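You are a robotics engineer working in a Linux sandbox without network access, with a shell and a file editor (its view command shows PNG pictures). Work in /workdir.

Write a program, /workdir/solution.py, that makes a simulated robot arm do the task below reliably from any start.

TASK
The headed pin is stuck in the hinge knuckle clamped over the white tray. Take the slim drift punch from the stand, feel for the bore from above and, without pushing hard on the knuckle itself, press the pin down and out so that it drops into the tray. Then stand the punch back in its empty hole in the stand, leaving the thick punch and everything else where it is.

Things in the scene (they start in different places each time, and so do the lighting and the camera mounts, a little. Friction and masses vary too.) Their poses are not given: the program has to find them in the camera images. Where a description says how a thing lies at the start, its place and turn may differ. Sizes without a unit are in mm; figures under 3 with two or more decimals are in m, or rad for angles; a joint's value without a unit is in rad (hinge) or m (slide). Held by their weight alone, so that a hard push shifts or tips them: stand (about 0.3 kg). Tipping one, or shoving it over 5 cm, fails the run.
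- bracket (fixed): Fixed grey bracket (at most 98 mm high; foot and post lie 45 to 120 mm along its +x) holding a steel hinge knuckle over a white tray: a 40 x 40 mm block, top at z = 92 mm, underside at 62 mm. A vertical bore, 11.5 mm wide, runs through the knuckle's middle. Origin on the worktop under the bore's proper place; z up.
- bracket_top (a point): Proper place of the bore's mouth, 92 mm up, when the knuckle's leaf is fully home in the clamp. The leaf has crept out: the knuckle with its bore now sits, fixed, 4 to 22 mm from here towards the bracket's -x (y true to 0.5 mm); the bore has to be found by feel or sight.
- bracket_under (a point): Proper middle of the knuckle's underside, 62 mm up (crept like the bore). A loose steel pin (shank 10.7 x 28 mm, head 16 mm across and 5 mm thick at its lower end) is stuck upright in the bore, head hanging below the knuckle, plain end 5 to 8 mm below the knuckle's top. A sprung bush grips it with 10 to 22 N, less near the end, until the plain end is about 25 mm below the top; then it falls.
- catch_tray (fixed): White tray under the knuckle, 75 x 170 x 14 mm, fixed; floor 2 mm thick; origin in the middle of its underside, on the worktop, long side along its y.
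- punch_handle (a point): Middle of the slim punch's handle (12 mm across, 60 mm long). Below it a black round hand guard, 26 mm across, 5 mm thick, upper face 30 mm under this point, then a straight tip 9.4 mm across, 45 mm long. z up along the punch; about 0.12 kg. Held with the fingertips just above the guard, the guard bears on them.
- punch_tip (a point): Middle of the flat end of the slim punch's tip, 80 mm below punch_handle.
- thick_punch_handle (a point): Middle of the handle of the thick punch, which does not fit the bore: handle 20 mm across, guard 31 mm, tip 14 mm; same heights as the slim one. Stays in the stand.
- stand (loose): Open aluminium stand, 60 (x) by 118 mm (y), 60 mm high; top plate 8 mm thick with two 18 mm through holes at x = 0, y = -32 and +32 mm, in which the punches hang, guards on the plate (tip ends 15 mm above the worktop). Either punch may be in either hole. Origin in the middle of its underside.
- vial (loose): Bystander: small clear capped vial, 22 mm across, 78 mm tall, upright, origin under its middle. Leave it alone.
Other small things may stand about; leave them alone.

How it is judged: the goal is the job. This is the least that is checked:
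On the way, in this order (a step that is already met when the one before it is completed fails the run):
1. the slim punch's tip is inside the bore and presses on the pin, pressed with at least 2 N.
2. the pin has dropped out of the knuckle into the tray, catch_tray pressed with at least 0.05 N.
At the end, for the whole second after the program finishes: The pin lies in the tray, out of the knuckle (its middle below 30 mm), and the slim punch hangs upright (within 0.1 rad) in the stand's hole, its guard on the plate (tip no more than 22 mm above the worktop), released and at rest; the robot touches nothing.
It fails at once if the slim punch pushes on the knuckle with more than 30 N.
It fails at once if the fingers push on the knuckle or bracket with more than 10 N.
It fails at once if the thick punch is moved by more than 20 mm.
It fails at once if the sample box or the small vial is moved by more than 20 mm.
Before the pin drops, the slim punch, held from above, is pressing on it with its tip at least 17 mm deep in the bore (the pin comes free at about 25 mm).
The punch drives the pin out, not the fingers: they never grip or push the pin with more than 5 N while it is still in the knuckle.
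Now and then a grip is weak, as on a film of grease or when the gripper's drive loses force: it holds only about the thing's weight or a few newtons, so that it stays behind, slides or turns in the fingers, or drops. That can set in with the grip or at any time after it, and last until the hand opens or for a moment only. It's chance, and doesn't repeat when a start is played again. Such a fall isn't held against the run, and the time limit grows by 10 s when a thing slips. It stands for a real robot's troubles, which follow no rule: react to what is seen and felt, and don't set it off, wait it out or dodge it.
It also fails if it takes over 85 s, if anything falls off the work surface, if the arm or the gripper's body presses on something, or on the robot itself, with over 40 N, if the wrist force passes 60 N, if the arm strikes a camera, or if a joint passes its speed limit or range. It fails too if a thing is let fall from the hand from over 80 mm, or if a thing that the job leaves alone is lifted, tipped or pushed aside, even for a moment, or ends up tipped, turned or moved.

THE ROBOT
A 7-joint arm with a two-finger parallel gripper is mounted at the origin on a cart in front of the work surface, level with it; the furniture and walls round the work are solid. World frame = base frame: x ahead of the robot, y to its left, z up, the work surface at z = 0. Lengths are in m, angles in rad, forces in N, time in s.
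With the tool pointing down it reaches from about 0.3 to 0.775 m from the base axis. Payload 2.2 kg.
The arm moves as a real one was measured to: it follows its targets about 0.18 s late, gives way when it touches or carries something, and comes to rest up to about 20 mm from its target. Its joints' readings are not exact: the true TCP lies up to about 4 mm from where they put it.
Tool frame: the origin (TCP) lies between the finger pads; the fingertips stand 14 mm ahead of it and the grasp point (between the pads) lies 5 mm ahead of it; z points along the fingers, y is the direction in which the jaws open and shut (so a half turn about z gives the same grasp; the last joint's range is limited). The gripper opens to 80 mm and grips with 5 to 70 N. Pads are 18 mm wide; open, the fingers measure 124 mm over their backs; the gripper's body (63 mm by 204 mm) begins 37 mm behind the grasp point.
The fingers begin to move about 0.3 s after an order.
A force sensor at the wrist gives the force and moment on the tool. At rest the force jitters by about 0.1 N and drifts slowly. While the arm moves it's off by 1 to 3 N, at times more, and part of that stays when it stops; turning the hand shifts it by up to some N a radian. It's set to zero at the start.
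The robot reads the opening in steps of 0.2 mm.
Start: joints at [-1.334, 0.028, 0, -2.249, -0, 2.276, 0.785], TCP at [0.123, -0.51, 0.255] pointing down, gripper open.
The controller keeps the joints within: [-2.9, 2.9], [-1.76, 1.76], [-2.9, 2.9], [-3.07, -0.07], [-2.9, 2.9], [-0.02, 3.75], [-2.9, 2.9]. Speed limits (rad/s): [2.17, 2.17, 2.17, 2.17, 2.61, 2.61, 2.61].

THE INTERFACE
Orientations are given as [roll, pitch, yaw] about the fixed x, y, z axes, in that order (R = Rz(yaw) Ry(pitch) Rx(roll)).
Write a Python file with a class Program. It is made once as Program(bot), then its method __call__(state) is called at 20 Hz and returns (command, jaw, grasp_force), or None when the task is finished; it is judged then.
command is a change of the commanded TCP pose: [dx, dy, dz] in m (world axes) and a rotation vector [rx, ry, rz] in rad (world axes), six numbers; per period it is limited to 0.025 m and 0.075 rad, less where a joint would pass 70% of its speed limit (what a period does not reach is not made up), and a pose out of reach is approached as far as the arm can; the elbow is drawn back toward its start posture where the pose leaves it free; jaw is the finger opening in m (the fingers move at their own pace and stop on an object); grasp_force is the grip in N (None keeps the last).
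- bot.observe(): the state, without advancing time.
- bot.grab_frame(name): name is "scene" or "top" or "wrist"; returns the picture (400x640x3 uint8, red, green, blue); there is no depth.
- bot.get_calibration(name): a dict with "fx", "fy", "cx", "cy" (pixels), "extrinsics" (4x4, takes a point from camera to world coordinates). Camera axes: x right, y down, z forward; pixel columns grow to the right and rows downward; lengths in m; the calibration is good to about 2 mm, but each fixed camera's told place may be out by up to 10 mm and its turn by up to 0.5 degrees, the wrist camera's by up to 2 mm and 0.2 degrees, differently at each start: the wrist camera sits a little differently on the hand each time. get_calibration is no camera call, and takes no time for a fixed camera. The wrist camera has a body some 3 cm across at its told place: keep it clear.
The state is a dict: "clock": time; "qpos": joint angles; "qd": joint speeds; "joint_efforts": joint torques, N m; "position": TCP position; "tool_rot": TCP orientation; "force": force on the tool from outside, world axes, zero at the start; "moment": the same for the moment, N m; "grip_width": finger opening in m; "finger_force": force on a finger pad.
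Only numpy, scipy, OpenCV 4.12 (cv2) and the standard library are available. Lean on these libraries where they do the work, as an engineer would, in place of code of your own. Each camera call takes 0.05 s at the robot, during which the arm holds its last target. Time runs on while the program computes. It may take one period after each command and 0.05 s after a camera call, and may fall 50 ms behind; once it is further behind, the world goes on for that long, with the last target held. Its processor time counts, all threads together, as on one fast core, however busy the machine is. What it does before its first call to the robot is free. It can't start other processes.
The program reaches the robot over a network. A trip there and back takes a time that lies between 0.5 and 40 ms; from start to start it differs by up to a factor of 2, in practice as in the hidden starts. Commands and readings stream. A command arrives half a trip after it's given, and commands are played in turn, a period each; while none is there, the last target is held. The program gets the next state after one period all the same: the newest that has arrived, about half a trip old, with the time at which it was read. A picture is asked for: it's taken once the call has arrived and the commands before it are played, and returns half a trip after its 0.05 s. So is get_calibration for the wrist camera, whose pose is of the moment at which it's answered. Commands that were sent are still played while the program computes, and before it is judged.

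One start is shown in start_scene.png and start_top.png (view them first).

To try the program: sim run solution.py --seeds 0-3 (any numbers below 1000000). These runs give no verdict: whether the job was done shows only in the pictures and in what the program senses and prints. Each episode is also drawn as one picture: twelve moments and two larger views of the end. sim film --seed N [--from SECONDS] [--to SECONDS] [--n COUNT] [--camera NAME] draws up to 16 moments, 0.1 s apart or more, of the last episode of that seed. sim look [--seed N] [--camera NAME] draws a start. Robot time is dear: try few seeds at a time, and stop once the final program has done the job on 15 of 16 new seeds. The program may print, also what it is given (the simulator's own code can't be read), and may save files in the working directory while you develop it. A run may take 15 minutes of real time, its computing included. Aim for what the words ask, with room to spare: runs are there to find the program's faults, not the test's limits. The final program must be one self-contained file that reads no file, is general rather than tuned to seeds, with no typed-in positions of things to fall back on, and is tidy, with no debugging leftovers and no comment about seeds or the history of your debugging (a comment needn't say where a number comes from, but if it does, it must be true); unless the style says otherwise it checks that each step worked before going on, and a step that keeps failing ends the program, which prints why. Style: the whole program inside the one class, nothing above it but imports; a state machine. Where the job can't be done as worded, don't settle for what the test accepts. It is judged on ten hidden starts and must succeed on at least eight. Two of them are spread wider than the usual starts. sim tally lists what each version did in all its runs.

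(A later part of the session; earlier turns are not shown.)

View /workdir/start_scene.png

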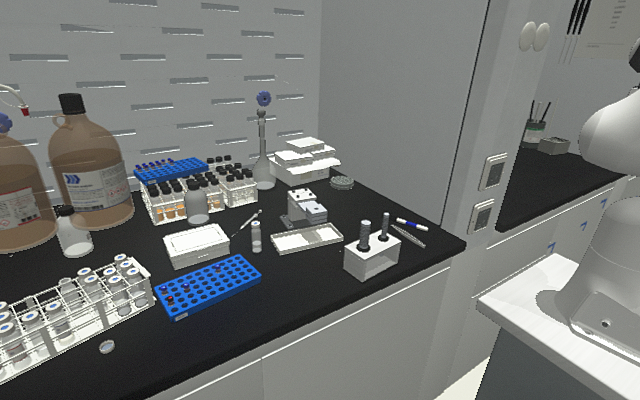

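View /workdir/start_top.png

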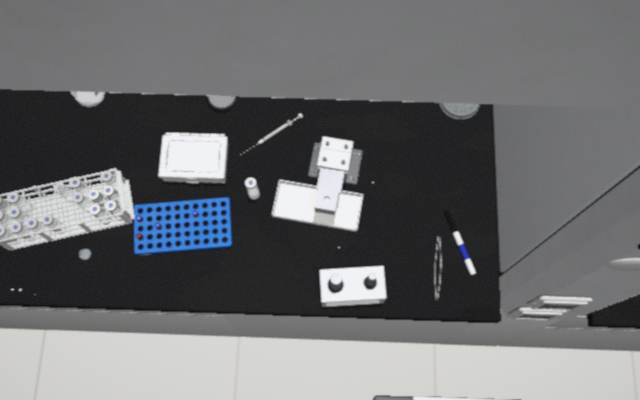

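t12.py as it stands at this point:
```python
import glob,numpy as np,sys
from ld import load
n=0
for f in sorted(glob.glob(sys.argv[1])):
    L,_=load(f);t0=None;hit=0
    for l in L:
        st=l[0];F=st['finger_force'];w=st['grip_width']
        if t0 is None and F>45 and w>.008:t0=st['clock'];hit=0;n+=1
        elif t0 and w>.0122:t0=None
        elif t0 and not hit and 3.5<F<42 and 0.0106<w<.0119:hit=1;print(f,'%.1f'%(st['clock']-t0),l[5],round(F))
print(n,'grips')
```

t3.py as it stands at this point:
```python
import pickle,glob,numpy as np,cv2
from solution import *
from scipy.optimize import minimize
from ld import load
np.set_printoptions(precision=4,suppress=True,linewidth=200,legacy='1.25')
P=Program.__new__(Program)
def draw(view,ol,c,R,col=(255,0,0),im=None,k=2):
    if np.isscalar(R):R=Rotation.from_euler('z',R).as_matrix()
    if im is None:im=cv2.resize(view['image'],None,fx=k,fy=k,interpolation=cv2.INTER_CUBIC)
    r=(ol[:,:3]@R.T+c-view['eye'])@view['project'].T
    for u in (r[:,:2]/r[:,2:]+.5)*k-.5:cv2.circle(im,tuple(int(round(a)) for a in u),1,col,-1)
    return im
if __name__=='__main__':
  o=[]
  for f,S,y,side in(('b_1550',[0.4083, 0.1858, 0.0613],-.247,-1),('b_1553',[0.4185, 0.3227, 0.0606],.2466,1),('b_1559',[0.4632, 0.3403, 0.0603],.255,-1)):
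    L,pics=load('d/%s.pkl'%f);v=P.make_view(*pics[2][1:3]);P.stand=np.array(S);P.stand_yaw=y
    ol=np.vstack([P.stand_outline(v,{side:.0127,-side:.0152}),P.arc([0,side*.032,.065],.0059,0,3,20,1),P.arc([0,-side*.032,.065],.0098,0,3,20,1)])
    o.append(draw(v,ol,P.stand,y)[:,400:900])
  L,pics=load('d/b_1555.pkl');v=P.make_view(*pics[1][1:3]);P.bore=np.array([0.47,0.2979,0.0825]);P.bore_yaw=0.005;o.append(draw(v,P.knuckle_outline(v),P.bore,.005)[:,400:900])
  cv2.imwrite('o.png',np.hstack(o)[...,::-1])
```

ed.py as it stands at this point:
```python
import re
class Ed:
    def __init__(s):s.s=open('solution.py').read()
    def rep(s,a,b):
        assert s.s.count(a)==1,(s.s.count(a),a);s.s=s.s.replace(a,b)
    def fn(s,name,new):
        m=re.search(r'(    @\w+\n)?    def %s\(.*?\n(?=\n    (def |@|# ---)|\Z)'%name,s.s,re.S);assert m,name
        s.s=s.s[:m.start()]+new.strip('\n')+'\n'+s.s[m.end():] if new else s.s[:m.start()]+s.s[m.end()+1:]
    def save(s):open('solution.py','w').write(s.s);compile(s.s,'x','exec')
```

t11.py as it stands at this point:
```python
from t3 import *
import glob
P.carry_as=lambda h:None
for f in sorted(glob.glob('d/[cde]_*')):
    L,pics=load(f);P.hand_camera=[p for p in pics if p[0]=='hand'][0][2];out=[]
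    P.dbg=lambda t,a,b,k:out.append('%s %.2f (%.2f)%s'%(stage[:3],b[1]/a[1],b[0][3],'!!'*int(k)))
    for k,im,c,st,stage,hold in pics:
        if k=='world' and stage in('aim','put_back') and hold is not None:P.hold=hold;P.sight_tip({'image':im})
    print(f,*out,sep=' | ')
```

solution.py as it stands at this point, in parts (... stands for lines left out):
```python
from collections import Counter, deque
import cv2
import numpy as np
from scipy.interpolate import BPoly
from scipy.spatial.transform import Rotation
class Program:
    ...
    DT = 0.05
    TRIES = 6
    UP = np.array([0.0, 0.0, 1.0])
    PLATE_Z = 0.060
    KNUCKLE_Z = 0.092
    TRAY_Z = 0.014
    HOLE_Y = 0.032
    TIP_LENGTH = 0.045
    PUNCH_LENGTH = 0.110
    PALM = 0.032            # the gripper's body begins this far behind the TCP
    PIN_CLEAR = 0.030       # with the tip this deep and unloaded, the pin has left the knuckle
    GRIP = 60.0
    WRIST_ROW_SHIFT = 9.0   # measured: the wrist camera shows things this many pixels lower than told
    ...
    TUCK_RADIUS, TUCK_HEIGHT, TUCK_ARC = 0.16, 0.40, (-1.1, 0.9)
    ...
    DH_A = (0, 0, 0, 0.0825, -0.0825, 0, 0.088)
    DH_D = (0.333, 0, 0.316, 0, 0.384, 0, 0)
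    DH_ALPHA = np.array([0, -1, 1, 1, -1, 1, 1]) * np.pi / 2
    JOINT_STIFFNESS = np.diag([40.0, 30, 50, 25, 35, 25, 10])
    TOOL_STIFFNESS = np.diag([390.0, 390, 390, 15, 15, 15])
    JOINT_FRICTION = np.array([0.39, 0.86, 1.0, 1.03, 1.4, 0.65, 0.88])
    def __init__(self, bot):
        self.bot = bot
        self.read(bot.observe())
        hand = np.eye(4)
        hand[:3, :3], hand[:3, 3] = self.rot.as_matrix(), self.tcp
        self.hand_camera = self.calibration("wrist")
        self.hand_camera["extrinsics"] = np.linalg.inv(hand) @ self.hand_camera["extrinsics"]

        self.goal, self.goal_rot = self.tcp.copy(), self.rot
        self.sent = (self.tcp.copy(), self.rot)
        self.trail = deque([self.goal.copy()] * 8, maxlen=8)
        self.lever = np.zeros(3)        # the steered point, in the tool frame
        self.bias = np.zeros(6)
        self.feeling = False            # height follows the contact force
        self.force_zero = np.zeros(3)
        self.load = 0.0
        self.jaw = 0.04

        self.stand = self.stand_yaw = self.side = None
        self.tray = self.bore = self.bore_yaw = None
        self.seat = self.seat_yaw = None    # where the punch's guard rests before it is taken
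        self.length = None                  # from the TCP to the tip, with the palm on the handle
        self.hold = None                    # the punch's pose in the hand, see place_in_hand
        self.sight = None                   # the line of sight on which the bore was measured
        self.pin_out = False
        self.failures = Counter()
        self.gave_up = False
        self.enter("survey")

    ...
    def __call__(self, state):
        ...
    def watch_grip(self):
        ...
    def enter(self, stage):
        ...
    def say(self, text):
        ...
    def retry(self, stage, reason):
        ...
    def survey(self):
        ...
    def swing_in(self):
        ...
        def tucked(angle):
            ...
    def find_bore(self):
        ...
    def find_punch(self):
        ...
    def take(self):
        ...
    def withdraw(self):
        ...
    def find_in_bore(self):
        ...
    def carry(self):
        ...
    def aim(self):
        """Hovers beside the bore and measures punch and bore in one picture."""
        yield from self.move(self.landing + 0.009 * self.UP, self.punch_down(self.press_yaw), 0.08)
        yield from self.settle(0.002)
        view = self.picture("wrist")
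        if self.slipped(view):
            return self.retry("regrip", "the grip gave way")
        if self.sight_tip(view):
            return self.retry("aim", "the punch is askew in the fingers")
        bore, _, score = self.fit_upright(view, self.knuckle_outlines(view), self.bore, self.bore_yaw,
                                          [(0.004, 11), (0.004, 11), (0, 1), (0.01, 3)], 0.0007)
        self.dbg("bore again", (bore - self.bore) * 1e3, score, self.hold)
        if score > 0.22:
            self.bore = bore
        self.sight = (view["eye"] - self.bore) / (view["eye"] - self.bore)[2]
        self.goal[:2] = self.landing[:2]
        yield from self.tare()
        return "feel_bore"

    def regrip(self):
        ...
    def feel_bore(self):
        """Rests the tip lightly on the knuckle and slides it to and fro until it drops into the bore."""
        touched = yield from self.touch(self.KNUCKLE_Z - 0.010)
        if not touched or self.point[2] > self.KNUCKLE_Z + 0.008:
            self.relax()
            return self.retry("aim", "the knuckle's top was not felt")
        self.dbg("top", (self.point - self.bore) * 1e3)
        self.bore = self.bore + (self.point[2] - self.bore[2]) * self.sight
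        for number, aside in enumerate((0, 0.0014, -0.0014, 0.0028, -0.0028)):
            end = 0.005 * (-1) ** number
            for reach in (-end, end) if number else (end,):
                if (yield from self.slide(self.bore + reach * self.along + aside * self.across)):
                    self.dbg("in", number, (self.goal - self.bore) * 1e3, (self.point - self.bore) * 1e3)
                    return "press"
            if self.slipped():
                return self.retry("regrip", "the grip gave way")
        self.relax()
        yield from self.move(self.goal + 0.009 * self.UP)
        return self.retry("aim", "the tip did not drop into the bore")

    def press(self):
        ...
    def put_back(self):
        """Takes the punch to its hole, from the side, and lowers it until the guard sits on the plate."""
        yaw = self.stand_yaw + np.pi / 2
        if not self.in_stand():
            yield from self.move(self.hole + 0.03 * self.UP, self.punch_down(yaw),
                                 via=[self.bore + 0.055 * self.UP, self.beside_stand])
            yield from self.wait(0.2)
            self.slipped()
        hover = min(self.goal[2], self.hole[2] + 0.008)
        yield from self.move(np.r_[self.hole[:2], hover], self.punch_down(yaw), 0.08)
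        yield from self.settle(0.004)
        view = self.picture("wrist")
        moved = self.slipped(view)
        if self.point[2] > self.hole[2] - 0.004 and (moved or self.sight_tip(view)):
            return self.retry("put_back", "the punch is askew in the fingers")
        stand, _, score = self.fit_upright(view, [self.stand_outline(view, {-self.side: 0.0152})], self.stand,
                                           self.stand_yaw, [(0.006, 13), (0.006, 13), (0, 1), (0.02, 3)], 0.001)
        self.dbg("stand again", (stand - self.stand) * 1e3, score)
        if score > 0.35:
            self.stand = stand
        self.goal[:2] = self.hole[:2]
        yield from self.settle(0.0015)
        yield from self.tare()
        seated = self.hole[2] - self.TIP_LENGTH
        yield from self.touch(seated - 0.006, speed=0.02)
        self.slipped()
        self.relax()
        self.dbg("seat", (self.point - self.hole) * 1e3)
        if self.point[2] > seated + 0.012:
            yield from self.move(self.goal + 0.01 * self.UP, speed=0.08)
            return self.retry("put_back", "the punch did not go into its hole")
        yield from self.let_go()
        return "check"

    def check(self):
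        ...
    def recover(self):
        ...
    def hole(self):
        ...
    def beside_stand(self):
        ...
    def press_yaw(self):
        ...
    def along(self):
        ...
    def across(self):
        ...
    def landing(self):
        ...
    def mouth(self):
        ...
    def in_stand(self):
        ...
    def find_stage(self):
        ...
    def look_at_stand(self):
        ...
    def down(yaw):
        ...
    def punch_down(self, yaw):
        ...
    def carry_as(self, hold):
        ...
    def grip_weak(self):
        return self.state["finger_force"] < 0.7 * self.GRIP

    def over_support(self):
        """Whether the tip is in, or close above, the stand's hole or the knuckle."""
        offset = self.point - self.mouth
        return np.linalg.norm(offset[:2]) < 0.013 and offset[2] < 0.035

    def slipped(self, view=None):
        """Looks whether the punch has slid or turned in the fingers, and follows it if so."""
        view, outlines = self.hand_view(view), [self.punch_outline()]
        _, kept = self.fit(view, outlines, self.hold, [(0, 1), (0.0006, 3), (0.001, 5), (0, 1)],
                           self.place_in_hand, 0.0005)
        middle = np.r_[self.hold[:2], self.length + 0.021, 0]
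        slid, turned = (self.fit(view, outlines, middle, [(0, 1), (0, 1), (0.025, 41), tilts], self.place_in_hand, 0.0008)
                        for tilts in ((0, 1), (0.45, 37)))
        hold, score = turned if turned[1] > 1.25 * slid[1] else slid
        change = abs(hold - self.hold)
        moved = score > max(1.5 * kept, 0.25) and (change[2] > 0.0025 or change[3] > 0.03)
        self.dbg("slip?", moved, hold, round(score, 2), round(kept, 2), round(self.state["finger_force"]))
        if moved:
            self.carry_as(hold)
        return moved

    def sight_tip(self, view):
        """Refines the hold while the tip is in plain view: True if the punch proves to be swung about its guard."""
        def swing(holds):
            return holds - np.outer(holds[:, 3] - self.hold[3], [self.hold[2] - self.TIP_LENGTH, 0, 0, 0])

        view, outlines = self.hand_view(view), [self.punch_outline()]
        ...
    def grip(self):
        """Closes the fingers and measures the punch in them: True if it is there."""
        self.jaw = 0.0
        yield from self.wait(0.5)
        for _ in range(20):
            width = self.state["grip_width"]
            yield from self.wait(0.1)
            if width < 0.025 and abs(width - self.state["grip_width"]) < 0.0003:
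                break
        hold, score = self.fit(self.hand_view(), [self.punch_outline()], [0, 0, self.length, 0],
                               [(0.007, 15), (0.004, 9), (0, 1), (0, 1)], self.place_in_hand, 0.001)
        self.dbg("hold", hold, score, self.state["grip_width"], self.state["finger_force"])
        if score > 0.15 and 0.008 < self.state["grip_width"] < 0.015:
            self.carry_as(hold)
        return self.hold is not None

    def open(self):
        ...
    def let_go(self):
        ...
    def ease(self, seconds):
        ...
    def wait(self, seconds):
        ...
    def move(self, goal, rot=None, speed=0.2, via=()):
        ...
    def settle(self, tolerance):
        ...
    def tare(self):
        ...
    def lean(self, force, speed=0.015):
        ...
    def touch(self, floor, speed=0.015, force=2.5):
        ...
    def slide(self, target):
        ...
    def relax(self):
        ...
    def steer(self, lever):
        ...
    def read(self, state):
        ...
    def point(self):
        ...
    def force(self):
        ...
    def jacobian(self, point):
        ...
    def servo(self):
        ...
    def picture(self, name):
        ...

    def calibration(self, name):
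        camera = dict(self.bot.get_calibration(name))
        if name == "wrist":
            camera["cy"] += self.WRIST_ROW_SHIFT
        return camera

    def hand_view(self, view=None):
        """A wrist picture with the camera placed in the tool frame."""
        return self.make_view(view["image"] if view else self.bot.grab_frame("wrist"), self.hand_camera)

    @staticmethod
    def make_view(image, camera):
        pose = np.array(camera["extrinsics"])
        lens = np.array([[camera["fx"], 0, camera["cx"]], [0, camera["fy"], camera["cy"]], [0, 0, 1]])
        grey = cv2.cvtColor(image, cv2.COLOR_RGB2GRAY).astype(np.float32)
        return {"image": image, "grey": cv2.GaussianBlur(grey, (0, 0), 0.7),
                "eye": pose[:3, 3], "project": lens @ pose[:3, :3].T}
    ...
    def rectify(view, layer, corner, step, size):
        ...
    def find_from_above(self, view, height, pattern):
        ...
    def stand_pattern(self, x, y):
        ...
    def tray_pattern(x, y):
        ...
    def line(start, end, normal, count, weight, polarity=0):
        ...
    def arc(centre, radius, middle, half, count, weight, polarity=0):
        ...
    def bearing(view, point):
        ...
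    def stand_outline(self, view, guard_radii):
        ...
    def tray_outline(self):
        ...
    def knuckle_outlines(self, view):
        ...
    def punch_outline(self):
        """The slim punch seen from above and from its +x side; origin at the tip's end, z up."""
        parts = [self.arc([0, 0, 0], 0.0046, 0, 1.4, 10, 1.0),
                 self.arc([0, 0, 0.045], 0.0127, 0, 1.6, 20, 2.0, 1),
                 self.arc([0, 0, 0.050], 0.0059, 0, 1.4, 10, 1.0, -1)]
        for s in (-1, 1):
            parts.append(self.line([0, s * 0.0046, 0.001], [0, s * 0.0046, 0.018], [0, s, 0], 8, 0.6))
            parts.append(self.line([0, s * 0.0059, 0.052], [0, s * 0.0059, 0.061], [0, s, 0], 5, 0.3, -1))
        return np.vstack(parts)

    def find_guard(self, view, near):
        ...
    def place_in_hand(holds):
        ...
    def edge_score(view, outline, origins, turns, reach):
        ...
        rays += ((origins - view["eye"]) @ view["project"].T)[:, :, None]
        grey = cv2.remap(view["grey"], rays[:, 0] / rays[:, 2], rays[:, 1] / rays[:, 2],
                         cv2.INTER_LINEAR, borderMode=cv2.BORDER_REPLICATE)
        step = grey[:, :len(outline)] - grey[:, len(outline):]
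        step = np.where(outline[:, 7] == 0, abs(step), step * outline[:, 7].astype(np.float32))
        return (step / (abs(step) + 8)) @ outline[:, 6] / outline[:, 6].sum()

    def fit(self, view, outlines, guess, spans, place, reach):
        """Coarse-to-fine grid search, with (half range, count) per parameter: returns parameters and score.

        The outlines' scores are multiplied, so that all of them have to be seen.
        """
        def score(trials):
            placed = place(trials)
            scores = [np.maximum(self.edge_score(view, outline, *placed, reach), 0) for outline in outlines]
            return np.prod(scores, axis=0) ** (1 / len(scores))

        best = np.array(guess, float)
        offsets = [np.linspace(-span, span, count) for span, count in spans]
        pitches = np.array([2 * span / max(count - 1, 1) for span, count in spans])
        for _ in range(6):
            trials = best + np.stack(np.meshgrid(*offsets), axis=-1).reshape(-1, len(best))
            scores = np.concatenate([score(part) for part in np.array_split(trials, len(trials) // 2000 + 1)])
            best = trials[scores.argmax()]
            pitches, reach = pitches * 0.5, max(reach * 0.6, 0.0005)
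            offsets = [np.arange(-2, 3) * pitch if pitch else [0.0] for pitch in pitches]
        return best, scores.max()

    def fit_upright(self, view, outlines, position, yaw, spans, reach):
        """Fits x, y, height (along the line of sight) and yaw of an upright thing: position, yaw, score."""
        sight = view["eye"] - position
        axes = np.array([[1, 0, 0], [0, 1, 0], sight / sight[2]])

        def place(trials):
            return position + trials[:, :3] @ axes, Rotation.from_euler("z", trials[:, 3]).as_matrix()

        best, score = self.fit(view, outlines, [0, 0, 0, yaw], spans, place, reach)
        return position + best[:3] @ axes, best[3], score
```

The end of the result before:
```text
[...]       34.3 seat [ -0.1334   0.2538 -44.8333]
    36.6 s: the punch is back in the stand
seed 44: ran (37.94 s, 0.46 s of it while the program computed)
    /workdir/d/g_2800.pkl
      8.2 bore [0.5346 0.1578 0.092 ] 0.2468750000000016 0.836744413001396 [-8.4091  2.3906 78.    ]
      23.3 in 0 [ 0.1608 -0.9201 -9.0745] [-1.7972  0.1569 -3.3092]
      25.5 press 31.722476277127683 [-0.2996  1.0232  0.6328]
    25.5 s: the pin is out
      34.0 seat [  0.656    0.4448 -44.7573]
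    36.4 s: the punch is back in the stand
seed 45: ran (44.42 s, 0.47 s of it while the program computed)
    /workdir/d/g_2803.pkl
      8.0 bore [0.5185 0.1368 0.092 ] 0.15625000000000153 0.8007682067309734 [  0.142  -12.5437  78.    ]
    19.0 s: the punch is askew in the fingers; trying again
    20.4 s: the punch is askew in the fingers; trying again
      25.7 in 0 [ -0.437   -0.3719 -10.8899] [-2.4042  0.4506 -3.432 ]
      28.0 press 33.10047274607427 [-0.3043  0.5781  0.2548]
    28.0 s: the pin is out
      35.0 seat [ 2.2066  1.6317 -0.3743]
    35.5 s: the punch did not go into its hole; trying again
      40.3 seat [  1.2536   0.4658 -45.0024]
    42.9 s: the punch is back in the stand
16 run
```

```bash
cd /workdir; for s in 35 38 45; do sed -n "/seed $s: ran/,/pin is out/p" log_g.txt | grep -v "stand {" | cut -c1-190; done;  python3 t12.py 'd/g_*'; cat > t13.py <<'E'
from t3 import *
o=[]
for f,t0,t1 in(('g_2720',18,21),('g_2803',18,22),('g_2753',18,26)):
    L,pics=load('d/%s.pkl'%f);last=0
    for k,im,c,st,stage,hold in pics:
        if k=='hand' and t0<st['clock']<t1 and st['clock']!=last and hold is not None:
            last=st['clock'];v=P.make_view(im,c);q,Q=P.place_in_hand(hold[None]);a=draw(v,P.punch_outline(),q[0],Q[0])[380:,480:800].copy();cv2.putText(a,'%s %.1f'%(f,last),(5,15),0,.5,(255,255,0));o.append(a)
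while len(o)%6:o.append(o[0]*0)
cv2.imwrite('o.png',np.vstack([np.hstack(o[i:i+6]) for i in range(0,len(o),6)])[...,::-1])
E
python3 t13.py
```

View /workdir/o.png

```text
seed 35: ran (45.59 s, 0.33 s of it while the program computed)
  peaks (forces smoothed over 0.04 s; joint_speed as a share of its limit): {'wrist_N': 9.16, 'joint_speed': 0.6}
  printed:
    /workdir/d/g_2720.pkl
      8.2 bore [0.5639 0.1655 0.092 ] 0.2375000000000015 0.8437278344124203 [-11.5909  12.2063  78.    ]
      10.0 guard [-0.0312 -0.0625  0.    ] 0.8740327341689004
      14.4 hold [-0.0008  0.0008  0.0786  0.    ] 0.5024616209520149 0.010215 59.82590764760971
      15.4 slip? False [-0.0008  0.0008  0.0791  0.    ] 0.57 0.58 60
      16.4 slip? False [-0.0008  0.0008  0.0796  0.    ] 0.46 0.51 60
      17.8 slip? False [-0.0008  0.0008  0.0796  0.    ] 0.46 0.51 60
      18.8 slip? False [-0.0008  0.0008  0.0796  0.    ] 0.6 0.63 60
      18.8 tip (array([-0.0001,  0.0012,  0.0786,  0.    ]), 0.6373728211519534) (array([0.0004, 0.0008, 0.0786, 0.09  ]), 0.7004310787543012) True
    18.8 s: the punch is askew in the fingers; trying again
      20.1 slip? False [-0.0027  0.0008  0.0825  0.    ] 0.4 0.42 60
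      20.1 tip (array([-0.0024,  0.0008,  0.0786,  0.09  ]), 0.42040540972435536) (array([-0.0031,  0.0012,  0.0786,  0.0094]), 0.5477611556906126) True
    20.1 s: the punch is askew in the fingers; trying again
      21.2 slip? False [-0.0004  0.0012  0.0789  0.    ] 0.57 0.59 60
      21.2 tip (array([-0.0005,  0.0012,  0.0786,  0.0094]), 0.5886624957723866) (array([0.0002, 0.0008, 0.0786, 0.0802]), 0.648296109606223) True
    21.2 s: the punch is askew in the fingers; trying again
    22.4 s: the grip gave way; trying again
      23.3 slip? True [-0.0022  0.0008  0.0889  0.    ] 0.61 0.34 60
      24.9 slip? False [-0.0022  0.0008  0.0891  0.    ] 0.65 0.65 60
      24.9 tip (array([-0.0021,  0.0007,  0.0889,  0.    ]), 0.6503311508881122) (array([-0.001 ,  0.0006,  0.0889,  0.1303]), 0.7465993470544446) True
    24.9 s: the punch is askew in the fingers; trying again
      26.2 slip? False [-0.0067  0.0006  0.0925  0.0547] 0.5 0.43 60
      26.2 tip (array([-0.0067,  0.0005,  0.0889,  0.1303]), 0.4265144718168626) (array([-0.0074,  0.0007,  0.0889,  0.037 ]), 0.5695006655079539) True
    26.2 s: the punch is askew in the fingers; trying again
      27.4 slip? False [-0.0034  0.0007  0.0908  0.    ] 0.59 0.65 60
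      27.4 tip (array([-0.0033,  0.0006,  0.0889,  0.037 ]), 0.6518087175642624) (array([-0.0034,  0.0006,  0.0889,  0.038 ]), 0.6520899364917443) False
      27.4 bore again [-0.575 -0.275  0.   ] 0.7571246012610875 [-0.0033  0.0006  0.0889  0.037 ]
      29.3 top [ 4.1151 -7.0407 -6.7347]
      30.9 in 0 [-1.1243 -1.0196 -9.079 ] [-1.6873  0.2669 -3.1429]
      33.2 slip? False [-0.0033  0.0006  0.0841  0.1336] 0.61 0.62 60
      33.2 press 33.20170782366861 [ 0.6581  0.2489 -0.5649]
    33.2 s: the pin is out
seed 38: ran (44.18 s, 0.26 s of it while the program computed)
  peaks (forces smoothed over 0.04 s; joint_speed as a share of its limit): {'wrist_N': 6.99, 'joint_speed': 0.6}
  printed:
    /workdir/d/g_2753.pkl
      7.9 bore [0.4853 0.1282 0.092 ] 0.05156250000000142 0.8157750578369625 [ 5.4261 17.1562 78.    ]
      10.0 guard [ 0.0625 -0.25    0.    ] 0.8180755509270562
      15.6 hold [-0.0006  0.001   0.0773  0.    ] 0.48272010424989287 0.010215 59.71128165721893
      16.5 slip? False [-0.0006  0.001   0.0776  0.    ] 0.53 0.53 60
      17.5 slip? False [-0.0006  0.001   0.0778  0.    ] 0.49 0.51 60
    19.2 s: the grip gave way; trying again
      21.3 slip? False [-0.0006  0.001   0.0785  0.    ] 0.54 0.6 12
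      22.9 hold [-0.0002  0.0004  0.0773  0.    ] 0.5785329068990843 0.010215 59.999920427799225
      24.2 slip? True [-0.0002  0.0004  0.0823  0.    ] 0.61 0.28 60
    24.2 s: the grip gave way; trying again
      25.2 slip? False [-0.0002  0.0004  0.0821  0.    ] 0.63 0.63 60
      26.1 slip? False [-0.0002  0.0004  0.0822  0.    ] 0.59 0.6 60
      26.1 tip (array([-0.0001,  0.0005,  0.0823,  0.    ]), 0.597396977457764) (array([-0.0002,  0.0005,  0.0823,  0.0178]), 0.6114135666589801) False
      26.1 bore again [-0.75   0.175  0.   ] 0.7817004974249351 [-0.0001  0.0005  0.0823  0.    ]
      27.8 top [ 1.9588 -7.7806 -1.9927]
      29.4 in 0 [  0.2979  -1.2138 -13.1595] [-1.8811 -0.4994 -3.2593]
      31.6 slip? False [-0.0001  0.0005  0.0823  0.    ] 0.54 0.54 60
      31.6 press 30.45149763342342 [0.0567 0.2575 0.1568]
    31.6 s: the pin is out
seed 45: ran (44.42 s, 0.47 s of it while the program computed)
  peaks (forces smoothed over 0.04 s; joint_speed as a share of its limit): {'wrist_N': 9.12, 'joint_speed': 0.6}
  printed:
    /workdir/d/g_2803.pkl
      8.0 bore [0.5185 0.1368 0.092 ] 0.15625000000000153 0.8007682067309734 [  0.142  -12.5437  78.    ]
      9.7 guard [-0.0625 -0.0312  0.    ] 0.8903705096907083
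      14.3 hold [0.001  0.0006 0.0789 0.    ] 0.6186966115207381 0.010215 59.648500978946686
      15.2 slip? False [0.001  0.0006 0.0784 0.    ] 0.6 0.6 60
      16.3 slip? False [0.001  0.0006 0.0788 0.    ] 0.7 0.73 60
      18.0 slip? False [0.001  0.0006 0.0791 0.    ] 0.38 0.39 60
      19.0 slip? False [0.001  0.0006 0.0792 0.    ] 0.37 0.37 60
      19.0 tip (array([ 0.0007, -0.0004,  0.0789,  0.    ]), 0.3708853484368241) (array([0.0029, 0.0001, 0.0789, 0.2105]), 0.40969901802981723) True
    19.0 s: the punch is askew in the fingers; trying again
      20.4 slip? False [-0.0042  0.0001  0.0859  0.    ] 0.4 0.47 60
      20.4 tip (array([-0.0044,  0.0005,  0.0789,  0.2105]), 0.4730694651314668) (array([-0.0058,  0.0008,  0.0789,  0.0431]), 0.6458035326016875) True
    20.4 s: the punch is askew in the fingers; trying again
      22.2 slip? False [-0.0001  0.0008  0.0807  0.    ] 0.38 0.45 60
      22.2 tip (array([-0.0001,  0.0008,  0.0789,  0.0431]), 0.44483087335167265) (array([-0.0001,  0.0008,  0.0789,  0.0342]), 0.4518151337730474) False
      22.2 bore again [-0.65 -1.2   0.  ] 0.7229485130769377 [-0.0001  0.0008  0.0789  0.0431]
      23.9 top [ 2.4821 -7.2696 -3.2607]
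      25.7 in 0 [ -0.437   -0.3719 -10.8899] [-2.4042  0.4506 -3.432 ]
      28.0 slip? False [-0.0001  0.0008  0.0811  0.    ] 0.53 0.6 60
      28.0 press 33.10047274607427 [-0.3043  0.5781  0.2548]
    28.0 s: the pin is out
d/g_2686.pkl 2.8 carry 28
d/g_2720.pkl 8.0 regrip 10
d/g_2733.pkl 1.2 regrip 16
d/g_2753.pkl 2.9 carry 16
d/g_2753.pkl 0.6 regrip 12
d/g_2769.pkl 19.2 put_back 8
19 grips
```

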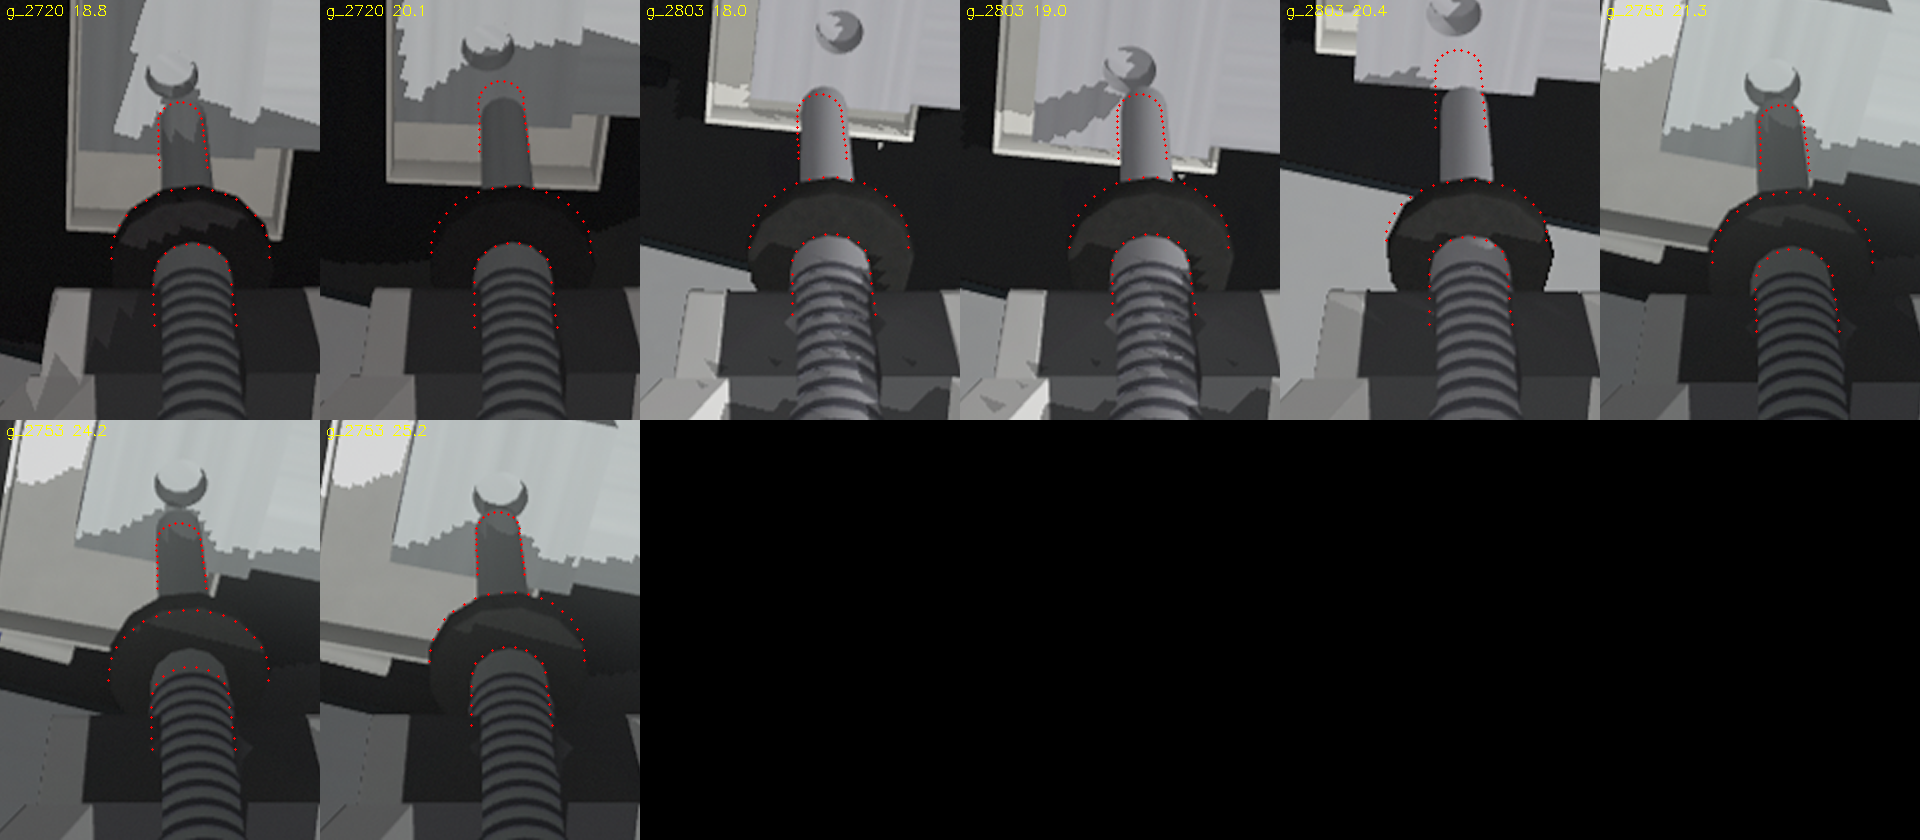

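```bash
cd /workdir; python3 - <<'E'
from ed import Ed
e=Ed()
e.rep("def fit(self, view, outlines,","def fit(self, views, outlines,")
e.rep("scores = [np.maximum(self.edge_score(view, outline, *placed, reach), 0) for outline in outlines]","scores = [np.maximum(self.edge_score(view, outline, *placed, reach), 0)\n                      for view in views for outline in outlines]")
e.rep("The outlines' scores are multiplied, so that all of them have to be seen.","Scores are multiplied, so that every outline has to be seen in every view.")
e.rep("self.fit(view, outlines, [0, 0, 0, yaw]","self.fit([view], outlines, [0, 0, 0, yaw]")
e.fn('hand_view','''
    def hand_view(self, view=None):
        """A wrist picture, new or given, with the camera placed in the tool frame."""
        self.hand_views.append(self.make_view(view["image"] if view else self.bot.grab_frame("wrist"), self.hand_camera))
        return self.hand_views[-1]
''')
e.rep("        self.pin_out = False\n","        self.hand_views = deque(maxlen=2)\n        self.pin_out = False\n")
e.rep("self.fit(self.hand_view(), [self.punch_outline()]","self.fit([self.hand_view()], [self.punch_outline()]")
e.fn('slipped','''
    def slipped(self, view=None):
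        """Looks whether the punch has slid or turned in the fingers, and follows it if so."""
        views, outlines = [self.hand_view(view)], [self.punch_outline()]
        _, kept = self.fit(views, outlines, self.hold, [(0, 1), (0.0006, 3), (0.001, 5), (0, 1)],
                           self.place_in_hand, 0.0005)
        middle = np.r_[self.hold[:2], self.length + 0.021, 0]
        slid, turned = (self.fit(views, outlines, middle, [(0, 1), (0, 1), (0.025, 41), tilts],
                                 self.place_in_hand, 0.0008) for tilts in ((0, 1), (0.45, 37)))
        hold, score = turned if turned[1] > 1.25 * slid[1] else slid
        change = abs(hold - self.hold)
        moved = score > max(1.5 * kept, 0.25) and (change[2] > 0.0025 or change[3] > 0.03)
        self.dbg("slip?", moved, hold, round(score, 2), round(kept, 2), round(self.state["finger_force"]))
        if moved:
            self.carry_as(hold)
        return moved
''')
e.fn('sight_tip','''
    def sight_tip(self):
        """Refines the hold from the last two pictures: True if the punch proves to be swung about its guard.

        The background differs between the two, so an edge in it does not pass for the tip's end.
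        """
        def swing(holds):
            return holds - np.outer(holds[:, 3] - self.hold[3], [self.hold[2] - self.TIP_LENGTH, 0, 0, 0])

        straight, swung = (self.fit(self.hand_views, [self.punch_outline()], self.hold,
                                    [(0.002, 7), (0.001, 5), (0, 1), tilts],
                                    lambda holds: self.place_in_hand(swing(holds)), 0.0005)
                           for tilts in ((0, 1), (0.3, 41)))
        askew = swung[1] > 1.1 * straight[1] and abs(swung[0][3] - self.hold[3]) > 0.07
        self.dbg("tip", straight, swung, askew)
        self.carry_as(swing(swung[0][None])[0] if askew else straight[0])
        return askew
''')
e.s=e.s.replace("self.sight_tip(view)","self.sight_tip()")
e.rep('''                 self.arc([0, 0, 0.045], 0.0127, 0, 1.6, 20, 2.0, 1),
''','''                 self.arc([0, 0, 0.045], 0.0127, 0, 0.3, 6, 0.7, 1),
''')
e.rep('''            parts.append(self.line([0, s * 0.0046, 0.001]''','''            parts.append(self.arc([0, 0, 0.045], 0.0127, s * 1.05, 0.55, 8, 0.65))
            parts.append(self.line([0, s * 0.0046, 0.001]''')
e.rep("self.KNUCKLE_Z - 0.010","self.KNUCKLE_Z - 0.013")
e.rep("self.touch(seated - 0.006, speed=0.02)","self.touch(seated - 0.01, speed=0.02)")
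e.save()
E
cat > t11.py <<'E'
from t3 import *
import glob,sys
P.carry_as=lambda h:None
def one(f):
    L,pics=load(f);H=[p for p in pics if p[0]=='hand'];P.hand_camera=H[0][2];out=[];P.hand_views=deque(maxlen=2);last=0;P.length=None;worst=0;ts=[]
    for i,(k,im,c,st,stage,hold) in enumerate(pics):
        if k!='hand' or st['clock']==last:continue
        last=st['clock'];P.state=st
        if hold is None:P.hand_view({'image':im});continue
        P.hold=hold;P.length=P.length or hold[2];R=[];P.dbg=lambda *a:R.append(a)
        m=P.slipped({'image':im});r=R[0][3]/max(R[0][4],.01)
        if m:out.append('SLIP@%.1f %.1f'%(last,r))
        else:worst=max(worst,r)
        if not m and pics[i-1][0]=='world' and pics[i-1][4]==stage and stage in('aim','put_back'):
            k=P.sight_tip();_,a,b,_=R[1];out.append('%s %.2f (%.2f) dy%.1f%s'%(stage[:3],b[1]/a[1],b[0][3]-hold[3],(a[0][1]-hold[1])*1e3,'!!'*int(k)))
    return '%s %.2f '%(f,worst)+' | '.join(out)
from multiprocessing import Pool
print('\n'.join(Pool(4).map(one,sorted(glob.glob('d/[b-g]_*')))))
E
OMP_NUM_THREADS=1 python3 t11.py
```

```text
d/b_1550.pkl 1.00 
d/b_1553.pkl 1.17 SLIP@15.7 3.1
d/b_1555.pkl 1.00 
d/b_1559.pkl 1.00 SLIP@16.0 6.2
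d/c_1833.pkl 1.00 aim 1.07 (0.03) dy0.4
d/c_1836.pkl 1.00 aim 1.06 (0.03) dy0.2
d/c_1837.pkl 1.00 aim 1.04 (0.02) dy0.2
d/c_1840.pkl 1.00 aim 1.01 (0.01) dy0.4
d/c_1868.pkl 1.00 aim 1.03 (0.02) dy0.1
d/c_1871.pkl 1.20 aim 1.00 (-0.00) dy-0.1
d/c_1874.pkl 1.36 SLIP@15.4 6.4 | aim 1.05 (0.02) dy0.2
d/c_1887.pkl 1.00 aim 1.02 (0.01) dy0.2
d/d_2063.pkl 0.98 aim 1.04 (0.03) dy0.4 | put 1.10 (0.04) dy-0.7
d/d_2064.pkl 1.00 aim 1.02 (0.02) dy0.0 | put 1.07 (0.03) dy-0.0
d/d_2065.pkl 1.00 aim 1.02 (0.01) dy0.3 | put 1.08 (0.03) dy-0.4
d/d_2067.pkl 1.00 aim 1.01 (0.01) dy0.2 | put 1.03 (0.02) dy0.2
d/d_2097.pkl 1.00 aim 1.00 (-0.00) dy0.6 | put 1.00 (0.00) dy-0.7
d/d_2107.pkl 1.00 aim 1.02 (0.01) dy-0.1 | put 1.06 (0.03) dy0.3
d/d_2116.pkl 1.00 aim 1.02 (0.01) dy0.2 | put 1.08 (0.04) dy-0.3
d/d_2119.pkl 1.00 aim 1.05 (0.02) dy0.3 | put 1.05 (0.03) dy0.0
d/e_2365.pkl 1.00 aim 1.01 (0.01) dy0.4 | SLIP@26.6 3.6 | put 1.03 (0.02) dy0.0
d/e_2367.pkl 3.12 aim 1.03 (0.01) dy0.3 | put 1.32 (-0.20) dy-1.7!! | SLIP@33.7 4.1
d/e_2369.pkl 1.49 SLIP@19.4 1.5 | SLIP@22.0 2.4 | SLIP@24.0 1.6 | aim 1.15 (-0.21) dy-0.0!! | aim 1.15 (-0.21) dy0.3!! | aim 1.18 (-0.21) dy0.1!!
d/e_2370.pkl 1.00 aim 1.00 (0.01) dy0.1 | aim 1.00 (-0.00) dy-0.0 | put 1.00 (0.00) dy0.6
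d/e_2400.pkl 1.35 aim 1.09 (0.03) dy0.2 | put 1.09 (0.04) dy-0.1
d/f_2531.pkl 1.26 aim 1.02 (0.01) dy0.0 | put 1.08 (0.03) dy0.3
d/f_2535.pkl 1.00 aim 1.04 (0.02) dy0.0 | SLIP@35.5 2.1 | put 1.29 (-0.14) dy-0.1!! | put 1.00 (-0.00) dy-0.0
d/f_2536.pkl 1.00 aim 1.01 (0.01) dy0.1 | aim 1.01 (0.01) dy0.0 | put 1.01 (0.01) dy0.2
d/f_2537.pkl 1.00 aim 1.01 (0.01) dy0.1 | SLIP@24.3 3.7 | SLIP@25.5 3.4 | put 1.01 (0.01) dy0.1
d/f_2580.pkl 1.00 aim 1.11 (0.03) dy0.3 | aim 1.00 (0.00) dy0.0 | put 1.01 (0.01) dy0.1
d/g_2680.pkl 1.00 aim 1.05 (0.03) dy0.3 | put 1.07 (0.05) dy-0.4
d/g_2683.pkl 1.00 aim 1.03 (0.02) dy0.2 | put 1.11 (0.03) dy0.2
d/g_2685.pkl 1.00 aim 1.01 (0.02) dy0.1 | put 1.08 (0.03) dy-0.3
d/g_2686.pkl 1.00 aim 1.02 (0.02) dy0.0 | put 1.08 (0.04) dy0.4
d/g_2717.pkl 0.98 aim 1.10 (0.03) dy0.7 | put 1.11 (0.04) dy-0.4
d/g_2720.pkl 1.50 aim 1.02 (0.02) dy0.5 | aim 1.10 (-0.07) dy0.0!! | aim 1.00 (0.01) dy0.0 | aim 1.07 (0.14) dy-0.0 | aim 1.10 (-0.08) dy-0.0 | aim 1.00 (0.00) dy0.0 | put 1.00 (-0.00) dy0.4
d/g_2733.pkl 1.00 aim 1.05 (0.02) dy0.1 | put 1.05 (0.04) dy0.2
d/g_2741.pkl 1.00 aim 1.08 (0.02) dy0.1 | put 1.11 (0.05) dy-0.1
d/g_2753.pkl 1.00 SLIP@24.2 1.7 | aim 1.02 (0.01) dy0.0 | put 1.05 (0.02) dy-0.1
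d/g_2761.pkl 1.00 aim 1.00 (0.00) dy0.7 | put 1.00 (-0.01) dy-0.5
d/g_2769.pkl 1.00 aim 1.01 (0.01) dy0.3 | put 1.00 (0.00) dy-0.4
d/g_2777.pkl 0.99 aim 1.00 (-0.01) dy0.5 | put 1.00 (-0.00) dy-0.2
d/g_2789.pkl 1.00 aim 1.00 (0.01) dy0.3 | put 1.01 (-0.01) dy-0.6
d/g_2797.pkl 1.00 aim 1.06 (0.03) dy0.1 | put 1.08 (0.02) dy0.1
d/g_2800.pkl 1.00 aim 1.00 (0.01) dy0.1 | put 1.01 (0.01) dy-0.2
d/g_2803.pkl 1.05 aim 1.09 (0.04) dy0.0 | aim 1.17 (-0.17) dy0.1!! | aim 1.00 (-0.00) dy-0.0 | put 1.00 (0.01) dy-0.3 | put 1.01 (0.01) dy0.0
```

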